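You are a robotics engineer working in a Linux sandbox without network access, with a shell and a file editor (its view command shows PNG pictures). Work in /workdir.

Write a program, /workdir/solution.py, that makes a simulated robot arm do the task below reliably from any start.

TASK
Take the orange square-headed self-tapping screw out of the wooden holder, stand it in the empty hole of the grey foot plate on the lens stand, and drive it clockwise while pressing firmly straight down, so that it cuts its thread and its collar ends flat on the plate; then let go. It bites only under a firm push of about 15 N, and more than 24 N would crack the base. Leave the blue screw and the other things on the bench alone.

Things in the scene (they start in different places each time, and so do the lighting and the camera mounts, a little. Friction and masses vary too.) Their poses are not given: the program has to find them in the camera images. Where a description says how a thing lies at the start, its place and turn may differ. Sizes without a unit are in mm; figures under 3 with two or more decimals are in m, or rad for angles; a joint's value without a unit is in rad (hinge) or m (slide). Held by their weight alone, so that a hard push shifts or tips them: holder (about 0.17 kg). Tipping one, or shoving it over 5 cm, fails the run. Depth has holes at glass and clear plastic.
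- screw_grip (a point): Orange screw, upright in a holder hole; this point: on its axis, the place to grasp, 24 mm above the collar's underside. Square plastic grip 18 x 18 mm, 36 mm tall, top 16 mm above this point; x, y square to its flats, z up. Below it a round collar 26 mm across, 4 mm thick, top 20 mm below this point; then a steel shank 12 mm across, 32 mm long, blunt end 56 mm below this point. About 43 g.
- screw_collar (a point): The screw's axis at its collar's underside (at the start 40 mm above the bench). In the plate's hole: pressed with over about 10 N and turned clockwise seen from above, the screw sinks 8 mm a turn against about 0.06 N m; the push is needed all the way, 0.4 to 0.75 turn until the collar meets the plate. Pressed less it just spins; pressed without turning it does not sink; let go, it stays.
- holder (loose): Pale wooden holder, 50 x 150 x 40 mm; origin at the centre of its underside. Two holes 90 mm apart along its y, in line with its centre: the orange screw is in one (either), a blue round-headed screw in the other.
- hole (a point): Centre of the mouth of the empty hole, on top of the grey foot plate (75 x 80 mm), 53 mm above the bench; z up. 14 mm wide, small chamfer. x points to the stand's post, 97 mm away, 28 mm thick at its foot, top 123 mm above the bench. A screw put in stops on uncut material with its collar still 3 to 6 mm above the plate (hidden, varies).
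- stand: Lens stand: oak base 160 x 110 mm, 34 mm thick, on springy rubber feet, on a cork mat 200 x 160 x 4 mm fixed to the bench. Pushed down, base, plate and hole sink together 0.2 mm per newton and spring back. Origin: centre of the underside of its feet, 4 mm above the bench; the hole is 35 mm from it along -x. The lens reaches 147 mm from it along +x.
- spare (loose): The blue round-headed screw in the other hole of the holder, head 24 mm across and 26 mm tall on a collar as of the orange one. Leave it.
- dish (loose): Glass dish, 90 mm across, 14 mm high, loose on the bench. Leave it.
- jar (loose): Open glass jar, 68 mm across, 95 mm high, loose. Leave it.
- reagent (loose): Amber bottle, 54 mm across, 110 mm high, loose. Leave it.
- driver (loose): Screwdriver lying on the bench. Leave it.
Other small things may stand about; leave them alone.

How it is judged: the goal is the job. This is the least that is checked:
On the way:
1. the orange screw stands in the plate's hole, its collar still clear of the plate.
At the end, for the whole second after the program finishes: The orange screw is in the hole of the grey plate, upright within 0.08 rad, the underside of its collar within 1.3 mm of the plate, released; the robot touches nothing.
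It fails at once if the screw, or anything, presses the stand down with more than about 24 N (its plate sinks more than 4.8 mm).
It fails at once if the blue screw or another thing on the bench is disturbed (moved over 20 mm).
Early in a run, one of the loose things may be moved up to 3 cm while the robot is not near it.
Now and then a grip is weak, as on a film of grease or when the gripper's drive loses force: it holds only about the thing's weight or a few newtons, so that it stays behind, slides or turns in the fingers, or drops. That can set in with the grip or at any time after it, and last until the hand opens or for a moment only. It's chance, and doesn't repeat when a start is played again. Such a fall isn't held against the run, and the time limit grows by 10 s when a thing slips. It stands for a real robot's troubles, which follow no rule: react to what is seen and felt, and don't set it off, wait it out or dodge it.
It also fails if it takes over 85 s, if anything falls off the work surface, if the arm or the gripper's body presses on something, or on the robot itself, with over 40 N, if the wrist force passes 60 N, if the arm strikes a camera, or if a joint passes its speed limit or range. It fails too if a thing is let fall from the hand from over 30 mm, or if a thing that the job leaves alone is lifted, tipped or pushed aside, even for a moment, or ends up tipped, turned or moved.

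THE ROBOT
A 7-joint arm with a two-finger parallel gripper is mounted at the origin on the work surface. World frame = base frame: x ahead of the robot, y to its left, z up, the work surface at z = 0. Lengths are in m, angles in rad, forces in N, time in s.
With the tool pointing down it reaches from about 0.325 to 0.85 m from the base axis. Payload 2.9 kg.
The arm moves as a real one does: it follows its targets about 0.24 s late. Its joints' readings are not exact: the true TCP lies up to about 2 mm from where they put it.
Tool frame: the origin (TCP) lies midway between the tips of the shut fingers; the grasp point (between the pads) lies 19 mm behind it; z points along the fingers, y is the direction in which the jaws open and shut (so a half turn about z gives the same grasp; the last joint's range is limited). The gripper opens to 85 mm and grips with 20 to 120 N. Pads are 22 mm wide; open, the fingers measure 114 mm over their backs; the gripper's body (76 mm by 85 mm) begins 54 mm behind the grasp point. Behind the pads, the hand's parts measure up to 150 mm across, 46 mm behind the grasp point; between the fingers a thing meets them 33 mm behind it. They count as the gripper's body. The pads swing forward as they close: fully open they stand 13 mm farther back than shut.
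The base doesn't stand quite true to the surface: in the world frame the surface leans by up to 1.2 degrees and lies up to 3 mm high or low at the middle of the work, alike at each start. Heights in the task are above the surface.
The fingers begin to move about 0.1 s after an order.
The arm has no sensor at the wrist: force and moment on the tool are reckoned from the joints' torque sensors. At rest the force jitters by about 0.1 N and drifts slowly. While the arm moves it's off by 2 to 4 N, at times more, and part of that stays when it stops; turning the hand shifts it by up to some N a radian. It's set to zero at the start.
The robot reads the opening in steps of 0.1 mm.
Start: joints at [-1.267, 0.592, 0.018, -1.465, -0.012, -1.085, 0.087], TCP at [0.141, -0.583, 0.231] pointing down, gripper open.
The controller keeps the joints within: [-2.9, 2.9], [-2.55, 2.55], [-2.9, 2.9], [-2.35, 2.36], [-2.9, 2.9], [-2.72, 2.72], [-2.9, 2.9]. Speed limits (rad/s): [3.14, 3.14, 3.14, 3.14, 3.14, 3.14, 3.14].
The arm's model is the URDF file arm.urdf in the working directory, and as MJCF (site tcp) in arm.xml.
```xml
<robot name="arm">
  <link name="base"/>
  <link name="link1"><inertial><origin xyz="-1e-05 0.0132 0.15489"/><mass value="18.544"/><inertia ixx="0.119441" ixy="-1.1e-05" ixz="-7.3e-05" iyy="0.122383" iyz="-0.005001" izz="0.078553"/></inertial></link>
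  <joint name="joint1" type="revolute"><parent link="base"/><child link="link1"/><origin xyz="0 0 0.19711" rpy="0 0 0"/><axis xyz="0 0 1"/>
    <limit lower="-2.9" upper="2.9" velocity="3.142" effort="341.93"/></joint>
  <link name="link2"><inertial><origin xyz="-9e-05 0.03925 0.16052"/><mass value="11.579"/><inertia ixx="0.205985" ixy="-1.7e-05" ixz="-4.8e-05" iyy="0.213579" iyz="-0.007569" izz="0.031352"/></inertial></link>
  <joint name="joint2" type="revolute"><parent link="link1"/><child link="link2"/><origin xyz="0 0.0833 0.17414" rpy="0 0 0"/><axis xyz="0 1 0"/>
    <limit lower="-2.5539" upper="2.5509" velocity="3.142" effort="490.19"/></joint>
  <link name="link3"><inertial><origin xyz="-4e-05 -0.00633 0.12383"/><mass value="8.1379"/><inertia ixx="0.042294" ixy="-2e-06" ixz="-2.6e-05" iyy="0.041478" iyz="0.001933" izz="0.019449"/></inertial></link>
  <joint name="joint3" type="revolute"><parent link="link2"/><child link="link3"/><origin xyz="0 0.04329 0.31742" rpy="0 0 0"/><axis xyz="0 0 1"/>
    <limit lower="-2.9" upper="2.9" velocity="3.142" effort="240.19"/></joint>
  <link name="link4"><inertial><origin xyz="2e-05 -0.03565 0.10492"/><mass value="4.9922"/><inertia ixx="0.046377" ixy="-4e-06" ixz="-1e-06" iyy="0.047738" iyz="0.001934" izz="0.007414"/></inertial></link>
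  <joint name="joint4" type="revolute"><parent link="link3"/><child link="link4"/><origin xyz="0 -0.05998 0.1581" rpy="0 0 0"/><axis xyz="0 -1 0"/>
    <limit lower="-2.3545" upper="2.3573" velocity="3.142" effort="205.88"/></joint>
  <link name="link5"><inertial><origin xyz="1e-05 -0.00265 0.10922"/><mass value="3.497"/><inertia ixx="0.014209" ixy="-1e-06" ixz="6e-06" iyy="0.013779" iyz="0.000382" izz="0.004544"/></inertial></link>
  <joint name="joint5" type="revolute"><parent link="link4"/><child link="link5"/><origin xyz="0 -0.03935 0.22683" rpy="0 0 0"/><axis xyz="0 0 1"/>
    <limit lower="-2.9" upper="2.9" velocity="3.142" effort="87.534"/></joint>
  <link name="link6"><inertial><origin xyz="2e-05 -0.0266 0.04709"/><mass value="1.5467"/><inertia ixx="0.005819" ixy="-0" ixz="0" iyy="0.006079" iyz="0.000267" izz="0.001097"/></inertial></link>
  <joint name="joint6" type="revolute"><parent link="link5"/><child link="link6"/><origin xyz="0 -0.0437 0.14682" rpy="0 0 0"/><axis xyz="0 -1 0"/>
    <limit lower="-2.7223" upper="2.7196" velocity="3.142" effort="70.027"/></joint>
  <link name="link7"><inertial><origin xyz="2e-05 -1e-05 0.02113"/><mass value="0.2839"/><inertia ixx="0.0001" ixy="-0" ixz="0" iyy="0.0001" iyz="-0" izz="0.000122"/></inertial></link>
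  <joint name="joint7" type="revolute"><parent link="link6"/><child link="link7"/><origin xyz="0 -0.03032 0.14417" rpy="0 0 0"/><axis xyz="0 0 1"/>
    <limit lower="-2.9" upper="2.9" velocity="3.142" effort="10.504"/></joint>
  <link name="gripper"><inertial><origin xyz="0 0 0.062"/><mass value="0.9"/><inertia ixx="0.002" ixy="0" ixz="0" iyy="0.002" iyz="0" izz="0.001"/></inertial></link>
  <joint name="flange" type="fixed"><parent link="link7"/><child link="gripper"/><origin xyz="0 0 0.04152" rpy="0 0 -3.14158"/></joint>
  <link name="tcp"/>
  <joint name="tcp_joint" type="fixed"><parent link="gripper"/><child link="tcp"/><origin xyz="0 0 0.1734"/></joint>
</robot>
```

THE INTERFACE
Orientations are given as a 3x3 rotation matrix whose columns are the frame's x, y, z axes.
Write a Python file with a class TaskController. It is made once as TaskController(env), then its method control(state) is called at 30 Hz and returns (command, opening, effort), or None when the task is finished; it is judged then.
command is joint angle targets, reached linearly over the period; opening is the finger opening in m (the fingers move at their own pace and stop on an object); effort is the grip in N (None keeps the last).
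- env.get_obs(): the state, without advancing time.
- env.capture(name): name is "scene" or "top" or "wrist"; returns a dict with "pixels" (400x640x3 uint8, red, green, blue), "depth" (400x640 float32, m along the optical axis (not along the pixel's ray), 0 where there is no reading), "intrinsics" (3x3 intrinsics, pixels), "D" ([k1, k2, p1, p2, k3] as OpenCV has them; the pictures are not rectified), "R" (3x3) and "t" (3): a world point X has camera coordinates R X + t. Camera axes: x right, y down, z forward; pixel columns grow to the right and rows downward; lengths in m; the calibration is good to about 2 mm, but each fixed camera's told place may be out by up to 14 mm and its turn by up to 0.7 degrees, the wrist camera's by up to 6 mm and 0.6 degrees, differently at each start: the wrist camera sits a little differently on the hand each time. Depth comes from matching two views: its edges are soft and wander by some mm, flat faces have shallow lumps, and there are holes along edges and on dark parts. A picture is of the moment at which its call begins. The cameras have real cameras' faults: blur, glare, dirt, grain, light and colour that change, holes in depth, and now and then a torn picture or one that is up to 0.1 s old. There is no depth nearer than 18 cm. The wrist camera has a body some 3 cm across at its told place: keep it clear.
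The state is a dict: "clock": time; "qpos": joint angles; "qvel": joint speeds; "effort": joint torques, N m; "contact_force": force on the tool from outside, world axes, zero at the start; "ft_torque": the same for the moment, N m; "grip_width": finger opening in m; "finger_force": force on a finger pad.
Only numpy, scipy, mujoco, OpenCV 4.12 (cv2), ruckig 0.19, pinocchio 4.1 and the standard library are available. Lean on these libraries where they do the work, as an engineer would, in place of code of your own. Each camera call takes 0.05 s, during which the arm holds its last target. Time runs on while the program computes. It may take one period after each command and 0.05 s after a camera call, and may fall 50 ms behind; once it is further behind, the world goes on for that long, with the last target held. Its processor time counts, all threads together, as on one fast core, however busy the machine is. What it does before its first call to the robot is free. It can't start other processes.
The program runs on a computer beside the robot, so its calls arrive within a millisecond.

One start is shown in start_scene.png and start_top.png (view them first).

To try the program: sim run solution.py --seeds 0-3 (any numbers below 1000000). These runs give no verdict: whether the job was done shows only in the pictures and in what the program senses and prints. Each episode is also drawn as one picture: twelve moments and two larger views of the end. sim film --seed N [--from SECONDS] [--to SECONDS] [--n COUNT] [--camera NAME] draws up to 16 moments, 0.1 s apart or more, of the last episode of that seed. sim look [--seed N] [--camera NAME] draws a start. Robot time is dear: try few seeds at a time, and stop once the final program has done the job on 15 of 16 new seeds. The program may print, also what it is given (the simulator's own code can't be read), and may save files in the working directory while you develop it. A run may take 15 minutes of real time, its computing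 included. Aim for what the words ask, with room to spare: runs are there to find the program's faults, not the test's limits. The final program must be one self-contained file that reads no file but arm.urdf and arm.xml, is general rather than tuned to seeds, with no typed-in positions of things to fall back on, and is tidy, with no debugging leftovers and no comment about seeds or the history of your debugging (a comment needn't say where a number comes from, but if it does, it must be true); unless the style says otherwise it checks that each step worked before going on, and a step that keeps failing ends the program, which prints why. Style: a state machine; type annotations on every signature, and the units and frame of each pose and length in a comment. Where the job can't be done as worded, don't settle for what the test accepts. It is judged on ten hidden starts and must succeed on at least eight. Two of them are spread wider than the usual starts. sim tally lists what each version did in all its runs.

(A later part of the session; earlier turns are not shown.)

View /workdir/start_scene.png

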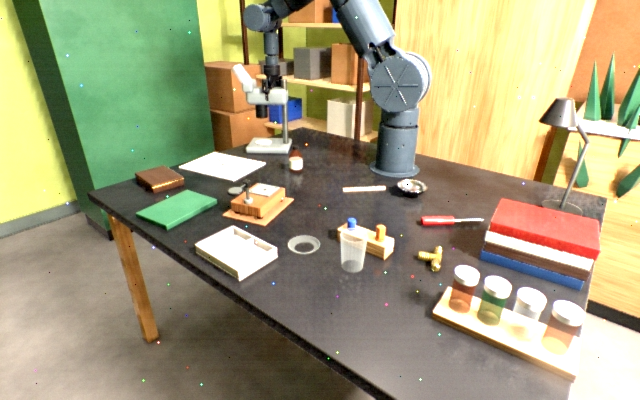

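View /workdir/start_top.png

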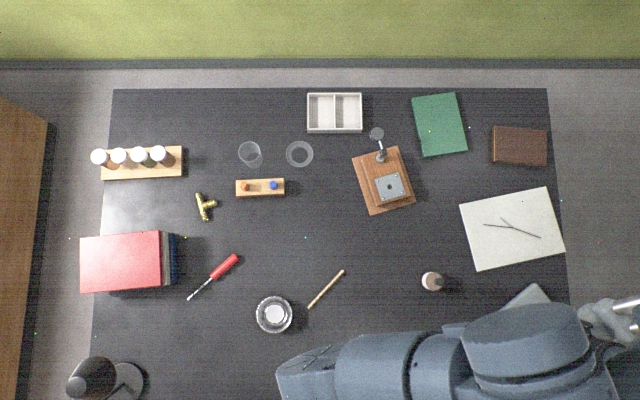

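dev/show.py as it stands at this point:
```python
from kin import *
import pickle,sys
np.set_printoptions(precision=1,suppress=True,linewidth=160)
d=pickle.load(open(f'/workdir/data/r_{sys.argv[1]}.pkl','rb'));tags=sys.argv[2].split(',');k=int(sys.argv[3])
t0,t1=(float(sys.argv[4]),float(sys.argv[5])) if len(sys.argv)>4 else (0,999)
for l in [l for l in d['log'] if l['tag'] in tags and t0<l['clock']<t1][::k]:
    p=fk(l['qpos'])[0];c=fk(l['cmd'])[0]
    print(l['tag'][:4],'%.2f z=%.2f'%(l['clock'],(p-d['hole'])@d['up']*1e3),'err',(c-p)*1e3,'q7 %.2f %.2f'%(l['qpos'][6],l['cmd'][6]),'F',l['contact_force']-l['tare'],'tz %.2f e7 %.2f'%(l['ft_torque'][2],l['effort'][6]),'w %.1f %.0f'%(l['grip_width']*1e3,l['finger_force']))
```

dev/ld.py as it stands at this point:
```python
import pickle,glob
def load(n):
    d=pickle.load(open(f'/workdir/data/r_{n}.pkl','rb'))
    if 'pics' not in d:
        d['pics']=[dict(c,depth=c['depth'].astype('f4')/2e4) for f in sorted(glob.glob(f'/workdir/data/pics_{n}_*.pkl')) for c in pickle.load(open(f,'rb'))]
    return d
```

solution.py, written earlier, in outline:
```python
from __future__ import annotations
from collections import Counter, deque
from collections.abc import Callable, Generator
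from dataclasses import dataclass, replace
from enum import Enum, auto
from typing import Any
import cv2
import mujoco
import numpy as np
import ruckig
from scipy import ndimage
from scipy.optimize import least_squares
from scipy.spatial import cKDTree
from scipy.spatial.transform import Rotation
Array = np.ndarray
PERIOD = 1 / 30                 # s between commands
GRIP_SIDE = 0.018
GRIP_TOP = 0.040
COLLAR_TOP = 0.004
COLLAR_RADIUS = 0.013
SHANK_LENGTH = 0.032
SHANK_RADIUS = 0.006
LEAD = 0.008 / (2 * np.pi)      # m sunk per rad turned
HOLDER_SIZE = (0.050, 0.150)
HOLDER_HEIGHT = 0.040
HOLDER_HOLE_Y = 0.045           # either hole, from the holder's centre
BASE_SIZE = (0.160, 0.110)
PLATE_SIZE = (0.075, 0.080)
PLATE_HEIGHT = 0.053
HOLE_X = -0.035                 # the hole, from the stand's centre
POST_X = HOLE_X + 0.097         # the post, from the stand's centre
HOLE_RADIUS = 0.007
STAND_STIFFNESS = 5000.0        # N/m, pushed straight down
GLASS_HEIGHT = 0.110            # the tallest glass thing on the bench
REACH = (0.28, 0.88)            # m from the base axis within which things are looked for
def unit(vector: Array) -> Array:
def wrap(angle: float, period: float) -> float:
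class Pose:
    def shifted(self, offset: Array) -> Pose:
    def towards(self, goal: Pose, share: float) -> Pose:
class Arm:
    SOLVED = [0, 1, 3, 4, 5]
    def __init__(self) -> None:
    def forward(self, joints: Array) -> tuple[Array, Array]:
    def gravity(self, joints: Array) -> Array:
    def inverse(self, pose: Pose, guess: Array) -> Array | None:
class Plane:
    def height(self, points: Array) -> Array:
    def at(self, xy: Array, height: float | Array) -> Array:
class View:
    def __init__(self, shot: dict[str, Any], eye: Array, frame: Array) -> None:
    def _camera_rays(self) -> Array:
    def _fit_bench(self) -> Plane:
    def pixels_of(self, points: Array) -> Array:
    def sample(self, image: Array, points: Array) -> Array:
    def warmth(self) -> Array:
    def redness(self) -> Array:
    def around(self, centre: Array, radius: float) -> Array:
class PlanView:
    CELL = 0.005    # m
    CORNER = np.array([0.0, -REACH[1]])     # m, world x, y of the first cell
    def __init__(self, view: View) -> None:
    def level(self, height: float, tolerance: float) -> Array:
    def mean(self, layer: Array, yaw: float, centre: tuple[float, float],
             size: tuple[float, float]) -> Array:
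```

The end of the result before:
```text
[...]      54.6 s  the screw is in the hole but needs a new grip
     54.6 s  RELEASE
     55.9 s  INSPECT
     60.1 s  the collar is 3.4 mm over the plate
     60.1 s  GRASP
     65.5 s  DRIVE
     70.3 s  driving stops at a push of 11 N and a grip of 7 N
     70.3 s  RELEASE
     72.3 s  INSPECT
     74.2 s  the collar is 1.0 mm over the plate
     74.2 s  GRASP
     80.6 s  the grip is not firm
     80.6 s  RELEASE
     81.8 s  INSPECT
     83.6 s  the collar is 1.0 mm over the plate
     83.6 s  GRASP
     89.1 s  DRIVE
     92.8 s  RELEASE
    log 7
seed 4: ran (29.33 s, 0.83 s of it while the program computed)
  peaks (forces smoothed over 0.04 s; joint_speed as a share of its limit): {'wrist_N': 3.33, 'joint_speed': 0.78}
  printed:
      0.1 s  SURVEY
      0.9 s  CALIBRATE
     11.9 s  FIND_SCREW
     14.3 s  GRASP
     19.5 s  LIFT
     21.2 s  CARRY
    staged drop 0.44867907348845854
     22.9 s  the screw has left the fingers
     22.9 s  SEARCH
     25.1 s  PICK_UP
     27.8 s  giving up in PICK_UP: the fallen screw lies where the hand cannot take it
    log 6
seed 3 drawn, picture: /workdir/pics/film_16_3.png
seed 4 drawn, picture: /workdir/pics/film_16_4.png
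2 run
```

```bash
cd /workdir/dev; python3 show.py 7 PICK_UP 2 31 33; python3 show.py 7 PICK_UP,CARRY 4 41.3 43; python3 show.py 7 DRIVE,RELEASE 6 65 72;  python3 show.py 7 GRASP 3 79.5 81; python3 show.py 7 DRIVE 6 88 93; cd ..; sim film --seed 11 --from 64 --to 78 --n 8 --camera wrist
cat > dev/t11.py <<'E'
import os,sys; os.chdir('/workdir')
from ld import *
import cv2,numpy as np
ims=[]
for n in (6,7):
    d=load(n);P=[c for c in d['pics'] if c['tag']=='PICK_UP'];S=[c for c in d['pics'] if c['tag']=='SEARCH']
    ims.append(np.hstack([c['pixels'][...,::-1] for c in (S[0],P[-1])]))
cv2.imwrite('/tmp/a.png',np.vstack(ims))
E
cd dev; python3 t11.py
```

View /tmp/a.png

```text
PICK 31.01 z=-27.49 err [ -2.    1.8 -12.8] q7 0.58 0.58 F [-1.5  0.1  2. ] tz -0.02 e7 0.75 w 40.0 0
PICK 31.07 z=-30.67 err [ -2.    1.7 -12.8] q7 0.58 0.58 F [-0.3 -0.1  1.5] tz 0.01 e7 0.81 w 40.0 0
PICK 31.14 z=-33.83 err [ -1.9   1.5 -11.9] q7 0.58 0.58 F [-0.3 -0.3  1.3] tz 0.00 e7 0.81 w 40.0 0
PICK 31.21 z=-36.98 err [-1.4  1.2 -8.9] q7 0.58 0.58 F [-0.3 -0.3  1.7] tz -0.00 e7 0.76 w 40.0 0
PICK 31.27 z=-40.07 err [-0.9  0.9 -5.8] q7 0.58 0.58 F [-1.  -0.8  0.7] tz -0.03 e7 0.74 w 40.0 0
PICK 31.34 z=-42.63 err [-0.2  0.7 -3.3] q7 0.58 0.58 F [-1.1 -0.4  0.9] tz -0.02 e7 0.77 w 40.0 0
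PICK 31.41 z=-44.19 err [ 0.1  0.5 -1.7] q7 0.58 0.58 F [-1.3 -0.2  0.6] tz -0.02 e7 0.78 w 40.0 0
PICK 31.48 z=-44.89 err [ 0.1  0.5 -1. ] q7 0.58 0.58 F [-1.1 -0.1  0.7] tz -0.02 e7 0.76 w 40.0 0
PICK 31.54 z=-45.12 err [-0.1  0.5 -0.8] q7 0.58 0.58 F [-1.  -0.1  0.7] tz -0.02 e7 0.77 w 40.0 0
PICK 31.61 z=-45.17 err [-0.2  0.4 -0.7] q7 0.58 0.58 F [-1.1 -0.3  0.9] tz -0.02 e7 0.75 w 40.0 0
PICK 31.68 z=-45.23 err [-0.3  0.4 -0.7] q7 0.58 0.58 F [-1.1 -0.3  0.9] tz -0.03 e7 0.76 w 40.0 0
PICK 31.74 z=-45.34 err [-0.2  0.4 -0.6] q7 0.58 0.58 F [-0.9 -0.3  1. ] tz -0.03 e7 0.78 w 40.0 0
PICK 31.81 z=-45.47 err [-0.2  0.4 -0.4] q7 0.58 0.58 F [-1.2 -0.5  1. ] tz -0.04 e7 0.77 w 40.0 0
PICK 31.88 z=-45.60 err [-0.1  0.4 -0.3] q7 0.58 0.58 F [-1.1 -0.5  1. ] tz -0.03 e7 0.76 w 40.0 0
PICK 31.94 z=-45.69 err [-0.   0.4 -0.2] q7 0.58 0.58 F [-0.9 -0.5  0.8] tz -0.02 e7 0.74 w 40.0 0
PICK 32.01 z=-45.74 err [-0.   0.4 -0.1] q7 0.58 0.58 F [-0.   0.1  0.1] tz -0.02 e7 0.77 w 40.0 0
PICK 32.08 z=-45.77 err [-0.   0.4 -0.1] q7 0.58 0.58 F [0.  0.2 0. ] tz -0.03 e7 0.78 w 40.0 0
PICK 32.14 z=-45.78 err [-0.   0.4 -0.1] q7 0.58 0.58 F [-0.1  0.  -0. ] tz -0.01 e7 0.77 w 36.4 0
PICK 32.21 z=-45.79 err [ 0.   0.4 -0.1] q7 0.58 0.58 F [-0.   0.1 -0.1] tz -0.02 e7 0.76 w 26.7 0
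PICK 32.27 z=-45.80 err [ 0.   0.4 -0.1] q7 0.58 0.58 F [-0.1  0.1 -0. ] tz -0.02 e7 0.75 w 22.5 0
PICK 32.34 z=-45.80 err [ 0.   0.4 -0.1] q7 0.58 0.58 F [-0.1  0.1 -0.1] tz -0.03 e7 0.75 w 20.1 0
PICK 32.41 z=-45.79 err [ 0.   0.4 -0.1] q7 0.58 0.58 F [-0.2  0.2  0.6] tz -0.02 e7 0.75 w 17.8 8
PICK 32.48 z=-45.63 err [-0.1  0.4 -0.3] q7 0.58 0.58 F [-0.6  0.1  1.2] tz -0.02 e7 0.73 w 16.7 50
PICK 32.54 z=-45.68 err [-0.   0.4 -0.2] q7 0.58 0.58 F [-0.5  0.1  2.6] tz -0.01 e7 0.77 w 16.7 50
PICK 32.61 z=-45.67 err [-0.1  0.4 -0.2] q7 0.58 0.58 F [-0.3 -0.1  1.8] tz -0.03 e7 0.75 w 16.7 50
PICK 32.67 z=-45.74 err [-0.   0.4 -0.1] q7 0.58 0.58 F [-0.1 -0.2  0.2] tz -0.03 e7 0.76 w 17.5 17
PICK 32.74 z=-45.85 err [ 0.   0.4 -0. ] q7 0.58 0.58 F [-0.2 -0.1  0.2] tz -0.05 e7 0.75 w 17.9 3
PICK 32.81 z=-45.78 err [ 0.   0.4 -0.1] q7 0.58 0.58 F [-0.3 -0.2  0.1] tz -0.03 e7 0.77 w 17.9 3
PICK 32.88 z=-45.83 err [ 0.   0.4 -0.1] q7 0.58 0.58 F [-0.1 -0.1  0.2] tz -0.03 e7 0.75 w 17.9 3
PICK 32.94 z=-45.80 err [ 0.   0.4 -0.1] q7 0.58 0.58 F [-0.1 -0.2  0.1] tz -0.03 e7 0.75 w 17.9 3
PICK 41.32 z=-45.91 err [-0.1 -0.4  0. ] q7 0.59 0.59 F [ 0.1  0.1 -0.2] tz -0.06 e7 0.73 w 26.7 0
PICK 41.45 z=-45.93 err [-0.  -0.4  0. ] q7 0.59 0.59 F [ 0.2 -0.  -0.1] tz -0.06 e7 0.74 w 20.1 0
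PICK 41.58 z=-45.77 err [-0.1 -0.4 -0.1] q7 0.59 0.59 F [0.  0.2 0.8] tz -0.06 e7 0.74 w 16.7 50
PICK 41.72 z=-45.80 err [-0.1 -0.4 -0.1] q7 0.59 0.59 F [-0.2  0.3  1.9] tz -0.06 e7 0.72 w 16.7 50
PICK 41.85 z=-45.81 err [-0.1 -0.4 -0. ] q7 0.59 0.59 F [-0.1  0.2  2.1] tz -0.05 e7 0.70 w 16.7 50
PICK 41.98 z=-45.80 err [-0.2 -0.3  4.8] q7 0.59 0.59 F [-0.2  0.2  2. ] tz -0.05 e7 0.73 w 16.7 50
PICK 42.12 z=-45.78 err [-0.2  0.  11.1] q7 0.59 0.59 F [0.2 0.7 1.1] tz -0.06 e7 0.74 w 16.7 50
PICK 42.25 z=-42.79 err [ 1.3  0.6 14.5] q7 0.59 0.59 F [ 0.3  0.  -2.5] tz -0.06 e7 0.75 w 16.7 50
PICK 42.38 z=-34.52 err [0.6 0.4 8.6] q7 0.59 0.59 F [ 1.2  1.9 -2. ] tz 0.00 e7 0.82 w 16.7 50
CARR 42.52 z=-27.62 err [-0.7  0.9  6.4] q7 0.59 0.59 F [ 1.2  1.6 -2. ] tz -0.00 e7 0.79 w 16.7 50
CARR 42.65 z=-25.10 err [-0.3  1.3 31.2] q7 0.59 0.59 F [ 1.1  2.3 -2.6] tz -0.01 e7 0.82 w 16.7 50
CARR 42.78 z=-16.43 err [ 1.8  1.4 67.4] q7 0.59 0.59 F [ 1.   1.6 -3.4] tz -0.01 e7 0.83 w 16.7 50
CARR 42.92 z=10.99 err [ 4.3  1.2 85.8] q7 0.59 0.59 F [ 0.5  0.4 -3.6] tz -0.06 e7 0.75 w 16.7 50
DRIV 65.48 z=9.50 err [ 0.1  0.5 -0.2] q7 -1.59 -1.59 F [-0.   0.6 -0.3] tz 0.04 e7 0.91 w 17.3 49
DRIV 65.68 z=9.50 err [ 0.1  0.5 -1. ] q7 -1.59 -1.59 F [-0.1  0.4 -0.3] tz 0.05 e7 0.88 w 17.3 49
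DRIV 65.88 z=9.10 err [ 0.   0.5 -1.4] q7 -1.59 -1.59 F [-0.7  0.9  2.1] tz 0.04 e7 0.86 w 17.3 49
DRIV 66.08 z=8.03 err [-0.   0.5 -1.1] q7 -1.59 -1.59 F [-1.2  1.   5.9] tz 0.02 e7 0.84 w 17.3 49
DRIV 66.28 z=7.49 err [-0.   0.5 -1.4] q7 -1.59 -1.59 F [-2.6  1.1  8. ] tz 0.05 e7 0.87 w 17.3 50
DRIV 66.48 z=6.90 err [-0.1  0.5 -1.4] q7 -1.59 -1.59 F [-3.   1.8 10.7] tz 0.04 e7 0.87 w 17.3 50
DRIV 66.68 z=6.42 err [-0.1  0.5 -1.3] q7 -1.59 -1.59 F [-4.2  2.1 12.8] tz 0.06 e7 0.87 w 17.3 50
DRIV 66.88 z=5.99 err [-0.1  0.6 -1. ] q7 -1.59 -1.59 F [-3.   3.3 14.5] tz 0.07 e7 0.87 w 17.3 51
DRIV 67.08 z=5.80 err [-0.1  0.6 -1.1] q7 -1.59 -1.52 F [-3.   3.1 15.4] tz 0.05 e7 1.05 w 17.3 51
DRIV 67.28 z=5.63 err [-0.   0.6 -1.1] q7 -1.53 -1.38 F [-3.   3.  16.5] tz 0.09 e7 1.11 w 17.3 51
DRIV 67.48 z=5.39 err [ 0.1  0.5 -1.1] q7 -1.42 -1.24 F [-4.9  3.6 15.6] tz 0.14 e7 1.14 w 17.3 51
DRIV 67.68 z=5.18 err [ 0.2  0.4 -1. ] q7 -1.28 -1.10 F [-4.9  4.8 16.8] tz 0.11 e7 1.09 w 17.3 51
DRIV 67.88 z=4.96 err [ 0.3  0.3 -1. ] q7 -1.14 -0.96 F [-5.   6.  15.6] tz 0.10 e7 1.11 w 17.3 51
DRIV 68.08 z=4.75 err [ 0.4  0.2 -0.9] q7 -1.01 -0.82 F [-4.8  8.4 17.3] tz 0.13 e7 1.12 w 17.3 51
DRIV 68.28 z=4.56 err [ 0.5  0.  -0.8] q7 -0.87 -0.68 F [-4.   8.2 18. ] tz 0.05 e7 1.04 w 17.3 51
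DRIV 68.48 z=4.43 err [ 0.5 -0.1 -0.7] q7 -0.73 -0.54 F [-4.5  9.3 17.8] tz 0.06 e7 1.05 w 17.3 51
DRIV 68.68 z=4.34 err [ 0.6 -0.3 -0.7] q7 -0.59 -0.40 F [-4.5 11.2 15.9] tz 0.09 e7 1.09 w 17.3 51
DRIV 68.88 z=4.19 err [ 0.5 -0.5 -0.8] q7 -0.45 -0.26 F [-3.7 10.3 16.2] tz 0.00 e7 1.01 w 17.3 51
DRIV 69.08 z=4.01 err [ 0.5 -0.6 -0.7] q7 -0.31 -0.12 F [-4.  11.2 17.5] tz 0.01 e7 0.99 w 17.3 51
DRIV 69.28 z=3.84 err [ 0.4 -0.8 -0.7] q7 -0.17 0.02 F [-2.9 12.  16.5] tz 0.02 e7 1.01 w 17.3 51
DRIV 69.48 z=3.68 err [ 0.3 -0.9 -0.7] q7 -0.03 0.16 F [-3.7 13.6 16.8] tz 0.03 e7 1.02 w 17.3 51
DRIV 69.68 z=3.51 err [ 0.2 -1.  -0.7] q7 0.11 0.30 F [-2.8 14.8 16.6] tz 0.06 e7 1.03 w 17.3 51
DRIV 69.88 z=3.34 err [ 0.1 -1.1 -0.7] q7 0.25 0.44 F [-3.4 15.5 16.9] tz 0.05 e7 1.05 w 17.3 51
DRIV 70.08 z=3.20 err [-0.1 -1.2 -0.7] q7 0.39 0.58 F [-2.9 15.9 15.4] tz 0.05 e7 1.02 w 17.3 51
RELE 70.28 z=3.22 err [-1.3  0.5 -1. ] q7 0.54 0.70 F [ 1.9  2.4 10.8] tz 0.02 e7 1.04 w 18.1 7
RELE 70.48 z=3.16 err [-1.5  1.   2.5] q7 0.65 0.70 F [ 1.3  3.6 12.3] tz -0.01 e7 0.84 w 17.5 52
RELE 70.68 z=3.18 err [-1.5  1.   6.2] q7 0.69 0.70 F [ 0.3  3.6 11.3] tz -0.02 e7 0.80 w 17.5 52
RELE 70.88 z=3.17 err [-1.5  1.1  9.9] q7 0.70 0.70 F [ 0.1  3.3 11.4] tz -0.03 e7 0.79 w 17.5 53
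RELE 71.08 z=4.94 err [-1.3  1.   9.2] q7 0.70 0.70 F [3.8 2.  2.7] tz -0.04 e7 0.76 w 17.5 51
RELE 71.28 z=9.19 err [1.8 1.  4.9] q7 0.70 0.70 F [ 1.3  1.  -0.5] tz -0.05 e7 0.76 w 39.5 0
RELE 71.48 z=12.84 err [1.3 1.1 1.9] q7 0.70 0.70 F [ 0.2  1.8 -0.7] tz -0.08 e7 0.74 w 40.0 0
RELE 71.68 z=14.03 err [ 2.   1.2 23.1] q7 0.70 0.70 F [ 0.5  1.7 -0.9] tz -0.08 e7 0.72 w 40.0 0
RELE 71.88 z=30.06 err [ 0.5  1.4 36.7] q7 0.70 0.70 F [ 0.3  2.5 -0.5] tz -0.08 e7 0.75 w 40.0 0
GRAS 79.53 z=7.38 err [-0.4 -0.2 -0.4] q7 -2.47 -2.47 F [-1.8  0.3  0.7] tz 0.12 e7 0.95 w 40.0 0
GRAS 79.63 z=7.21 err [-0.3 -0.2 -0.2] q7 -2.47 -2.47 F [-1.8  0.7  0.6] tz 0.12 e7 0.94 w 40.0 0
GRAS 79.73 z=7.21 err [ 0.1  0.7 -0.2] q7 -2.47 -2.47 F [ 0.3 -0.3 -0.2] tz 0.10 e7 0.95 w 40.0 0
GRAS 79.83 z=7.11 err [ 0.1  0.5 -0.1] q7 -2.47 -2.47 F [ 0.4 -0.1 -0.3] tz 0.11 e7 0.94 w 40.0 0
GRAS 79.93 z=7.09 err [ 0.2  0.7 -0.1] q7 -2.47 -2.47 F [ 0.5 -0.3 -0.5] tz 0.12 e7 0.92 w 26.7 0
GRAS 80.03 z=7.07 err [ 0.2  0.6 -0.1] q7 -2.47 -2.47 F [ 0.8 -0.4 -0.6] tz 0.10 e7 0.90 w 21.3 0
GRAS 80.13 z=7.17 err [-0.3  0.5 -0.2] q7 -2.47 -2.47 F [ 1.  -0.3 -0.4] tz 0.14 e7 0.94 w 17.9 12
GRAS 80.23 z=7.15 err [-0.3  0.5 -0.2] q7 -2.47 -2.47 F [ 1.8  0.5 -0.2] tz 0.13 e7 0.91 w 17.3 49
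GRAS 80.33 z=7.18 err [-0.4  0.5 -0.2] q7 -2.47 -2.47 F [ 2.6  1.4 -0.6] tz 0.14 e7 0.95 w 17.3 49
GRAS 80.43 z=7.14 err [-0.3  0.4 -0.2] q7 -2.47 -2.47 F [ 1.6  1.  -0.2] tz 0.15 e7 0.96 w 17.9 11
GRAS 80.53 z=7.12 err [-0.2  0.3 -0.1] q7 -2.47 -2.47 F [ 1.3  1.  -0.4] tz 0.14 e7 0.96 w 18.0 3
DRIV 89.12 z=7.14 err [-0.4  0.5 -0.3] q7 -2.45 -2.45 F [2.2 0.6 0.1] tz 0.09 e7 -0.69 w 17.3 49
DRIV 89.32 z=7.13 err [-0.4  0.5 -1.1] q7 -2.45 -2.45 F [2.1 0.6 0.1] tz 0.09 e7 -0.62 w 17.3 49
DRIV 89.52 z=6.85 err [-0.5  0.5 -1.6] q7 -2.45 -2.45 F [1.  0.6 2.7] tz 0.10 e7 -0.54 w 17.3 49
DRIV 89.72 z=5.60 err [-0.4  0.5 -1.2] q7 -2.45 -2.45 F [2.3 0.9 7.5] tz 0.09 e7 -0.49 w 17.3 49
DRIV 89.92 z=5.06 err [-0.4  0.5 -1.3] q7 -2.45 -2.45 F [ 1.5  1.3 10. ] tz 0.09 e7 -0.51 w 17.3 50
DRIV 90.12 z=4.54 err [-0.5  0.5 -1.2] q7 -2.45 -2.45 F [ 0.8  1.6 11.8] tz 0.08 e7 -0.52 w 17.3 50
DRIV 90.32 z=4.15 err [-0.5  0.5 -1.1] q7 -2.45 -2.45 F [ 0.1  1.6 13.8] tz 0.09 e7 -0.49 w 17.3 50
DRIV 90.52 z=3.88 err [-0.5  0.6 -1. ] q7 -2.45 -2.45 F [-0.2  1.8 15.1] tz 0.09 e7 -0.49 w 17.3 51
DRIV 90.72 z=3.71 err [-0.5  0.6 -1.1] q7 -2.43 -2.31 F [ 0.2  1.6 15.6] tz 0.11 e7 1.05 w 17.3 51
DRIV 90.92 z=3.51 err [-0.4  0.6 -1.1] q7 -2.34 -2.17 F [-0.5  1.7 15.5] tz 0.15 e7 1.15 w 17.3 51
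DRIV 91.12 z=3.29 err [-0.2  0.7 -1.2] q7 -2.22 -2.03 F [-2.   3.6 15. ] tz 0.16 e7 1.15 w 17.3 51
DRIV 91.32 z=3.05 err [-0.   0.6 -1.1] q7 -2.08 -1.89 F [-2.5  2.2 16.3] tz 0.16 e7 1.15 w 17.3 51
DRIV 91.52 z=2.85 err [ 0.2  0.6 -1. ] q7 -1.94 -1.75 F [-2.5  2.9 15.6] tz 0.13 e7 1.14 w 17.3 51
DRIV 91.72 z=2.73 err [ 0.3  0.5 -0.9] q7 -1.80 -1.61 F [-2.   2.5 16.3] tz 0.10 e7 1.11 w 17.3 51
DRIV 91.92 z=2.68 err [ 0.4  0.7 -1. ] q7 -1.66 -1.47 F [-3.1  2.3 15.4] tz 0.10 e7 1.12 w 17.3 51
DRIV 92.12 z=2.65 err [ 0.4  0.8 -1. ] q7 -1.52 -1.33 F [-3.7  1.5 17.1] tz 0.12 e7 1.13 w 17.3 51
DRIV 92.32 z=2.61 err [ 0.4  0.8 -1. ] q7 -1.38 -1.19 F [-3.   3.1 16.8] tz 0.09 e7 1.13 w 17.3 51
DRIV 92.52 z=2.59 err [ 0.5  0.8 -0.9] q7 -1.24 -1.05 F [-2.1  3.3 17.3] tz 0.05 e7 1.08 w 17.3 51
DRIV 92.72 z=2.59 err [ 0.5  0.8 -0.9] q7 -1.10 -0.91 F [-3.   2.5 16.7] tz 0.06 e7 1.02 w 17.3 51
picture: /workdir/pics/part_1_11.png
```

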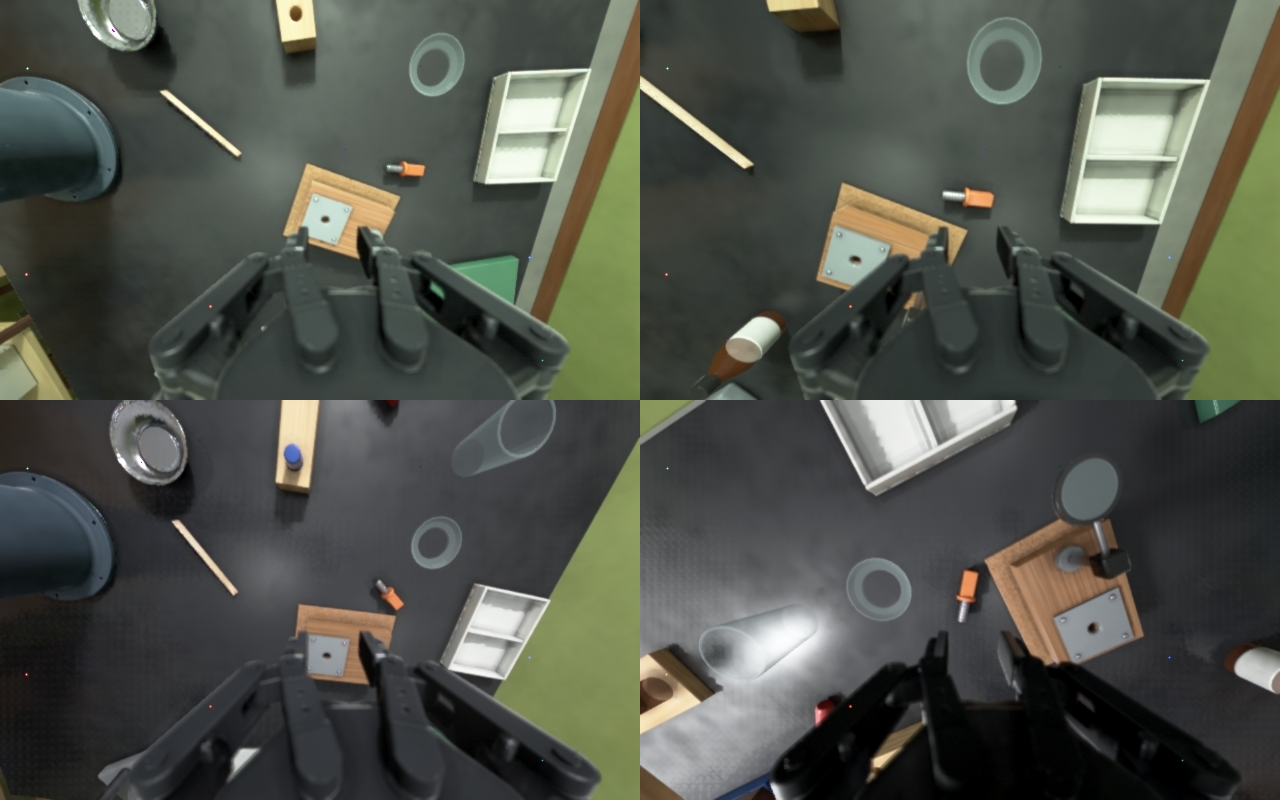

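```bash
cd /workdir/dev; cat > t12.py <<'E'
import os,sys,time; os.chdir('/workdir');sys.path.insert(0,'/workdir')
from ld import *
from solution import *
np.set_printoptions(precision=2,suppress=True,linewidth=160)
arm=Arm()
d=load(7);H=d['hole'];up=d['up'];row=[]
for c in d['pics']:
    if c['tag'] in('INSPECT','GRASP') and c['st']['clock']>50:
        p,R=arm.forward(c['st']['qpos']);v=View(c,p+R@d['eye'],R@d['frame'])
        h=find_head(v,H,.025,(.088,.102));print(c['tag'],'%.1f %.2f'%(c['st']['clock'],c['st']['qpos'][6]),None if h is None else ((h.centre-H-.04*up)*1e3,round(wrap(h.yaw,np.pi/2),2)),R[:2,0])
for l in d['log']:
    if l['tag']=='DRIVE':
        p,R=arm.forward(l['qpos']);print('drive start',(p-H)*1e3,R[:,2]+up,R[:2,0]);break
# planner
class Env:
    def __init__(s,d): s.d=d
    def get_obs(s): return s.d['log'][0]
    def capture(s,n): return s.d['pics'][0]
def rebuild(d,c):
    T=TaskController(Env(d));r=T.robot;r.mount=Mount(d['eye'],d['frame']);T.hole=d['hole'];T.up=d['up']
    t=d['pics'][1];T.plan=PlanView(View(t,-t['R'].T@t['t'],t['R'].T));rough=find_stand(T.plan)[0]
    T.obstacles=Obstacles(T.plan,Plane(T.up,T.hole@T.up-PLATE_HEIGHT),(T.hole-rough)[:2])
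    r.state=c['st'];r.joints=c['st']['qpos'].copy();p,R=r.tool();r.pose=Pose(p,R[:,2],r.joints[6]);return T,View(c,p+R@d['eye'],R@d['frame'])
d=load(6);c=[c for c in d['pics'] if c['tag']=='PICK_UP'][-1];T,v=rebuild(d,c)
t=time.process_time();s=find_lying(v,T.obstacles.points,.22);print(s,time.process_time()-t,T.hole)
oc=Robot.clearance;ops=T.plan_standing;osf=T.spin_for
def cl(self,p,f,th):
    r=oc(self,p,f,th);print('%.0f'%(r*1e3),end=' ');return r
Robot.clearance=cl
def sf(a,x):
    r=osf(a,x);print('[spin',r if r is None else round(r,2),end='] ');return r
T.spin_for=sf
def ps(a,b):
    print('\n  stand:',end='');r=ops(a,b);print('->',r[0]);return r
T.plan_standing=ps
fresh=v.points[v.around(s.collar,.2)&(v.heights>s.support+.008)];known=T.obstacles.near(s.collar,.05,.5)
try: print(T.plan_pick(s,np.vstack([known,fresh[s.distance(fresh)>.008]])))
except TaskFailed as e: print(e)
E
python3 t12.py
```

View /workdir/pics/part_1_11.png

```text
INSPECT 59.9 -2.51 (array([-0.13, -1.64,  3.49]), -0.05) [-0.77  0.64]
INSPECT 60.0 -2.51 (array([-0.47, -1.75,  3.4 ]), -0.03) [-0.77  0.64]
INSPECT 60.0 -2.51 (array([-0.33, -1.75,  3.46]), -0.04) [-0.77  0.64]
INSPECT 60.1 -2.51 (array([-0.41, -1.91,  3.47]), -0.02) [-0.77  0.64]
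GRASP 62.3 -1.59 (array([-0.61, -2.03,  3.46]), -0.02) [0.05 1.  ]
GRASP 62.4 -1.59 (array([-0.54, -1.97,  3.53]), -0.05) [0.05 1.  ]
GRASP 62.5 -1.59 (array([-1.43, -1.99,  3.51]), -0.05) [0.05 1.  ]
INSPECT 73.9 0.70 (array([-1.74, -1.3 ,  0.98]), -0.71) [ 0.72 -0.7 ]
INSPECT 74.0 0.70 (array([-1.49, -0.61,  1.04]), -0.7) [ 0.72 -0.7 ]
INSPECT 74.1 0.70 (array([-1.43, -0.79,  0.93]), -0.72) [ 0.72 -0.7 ]
INSPECT 74.2 0.70 (array([-1.47, -0.96,  0.95]), -0.69) [ 0.72 -0.7 ]
GRASP 77.2 -2.49 (array([-0.42, -1.57,  0.93]), -0.71) [-0.75  0.66]
GRASP 77.3 -2.49 (array([-0.33, -1.28,  1.05]), -0.75) [-0.75  0.66]
GRASP 77.4 -2.49 (array([-0.74, -1.83,  1.08]), -0.74) [-0.75  0.66]
INSPECT 83.4 -2.47 (array([-0.35, -2.01,  0.94]), -0.77) [-0.74  0.67]
INSPECT 83.5 -2.47 (array([-0.32, -2.01,  1.17]), -0.76) [-0.74  0.67]
INSPECT 83.5 -2.47 (array([-0.23, -2.2 ,  0.99]), -0.75) [-0.74  0.67]
INSPECT 83.6 -2.47 (array([-0.16, -1.9 ,  1.01]), -0.75) [-0.74  0.67]
GRASP 85.3 -2.45 (array([-0.23, -2.12,  1.12]), -0.77) [-0.72  0.69]
GRASP 85.3 -2.45 (array([-0.39, -2.13,  0.92]), -0.74) [-0.72  0.69]
GRASP 85.4 -2.45 (array([-0.11, -1.97,  1.02]), -0.76) [-0.72  0.69]
drive start [-0.58 -2.31  9.53] [ 0. -0.  0.] [0.05 1.  ]
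Lying(collar=array([ 0.64, -0.07,  0.02]), frame=array([[-0.09,  0.1 ,  0.99],
       [-0.02,  0.99, -0.11],
       [-1.  , -0.03, -0.09]]), support=-3.722211643620091e-05) 0.28683229799999976 [ 0.49 -0.15  0.05]
[spin None] 32 44 72 72 [spin None] 34 44 72 72 [spin None] 34 40 57 82 [spin None] 34 40 57 82 [spin 0.08] 34 39 48 81 
  stand:-38 [spin None] -6 [spin 2.69] -0 [spin 2.85] -59 -7 -47 -45 -82 -19 1 [spin -2.55] -17 -45 -> 0.0007874971969622363
[spin -3.06] 34 39 48 81 [spin 0.11] 30 36 41 78 
  stand:-44 [spin None] -70 [spin None] -5 [spin 2.84] -79 [spin -3.09] -41 [spin None] -53 [spin None] -89 [spin None] -84 [spin 3.05] -59 [spin -2.79] -61 -36 [spin None] -67 -> -0.05879534687553423
[spin -3.03] 30 36 41 78 the fallen screw lies where the hand cannot take it
```

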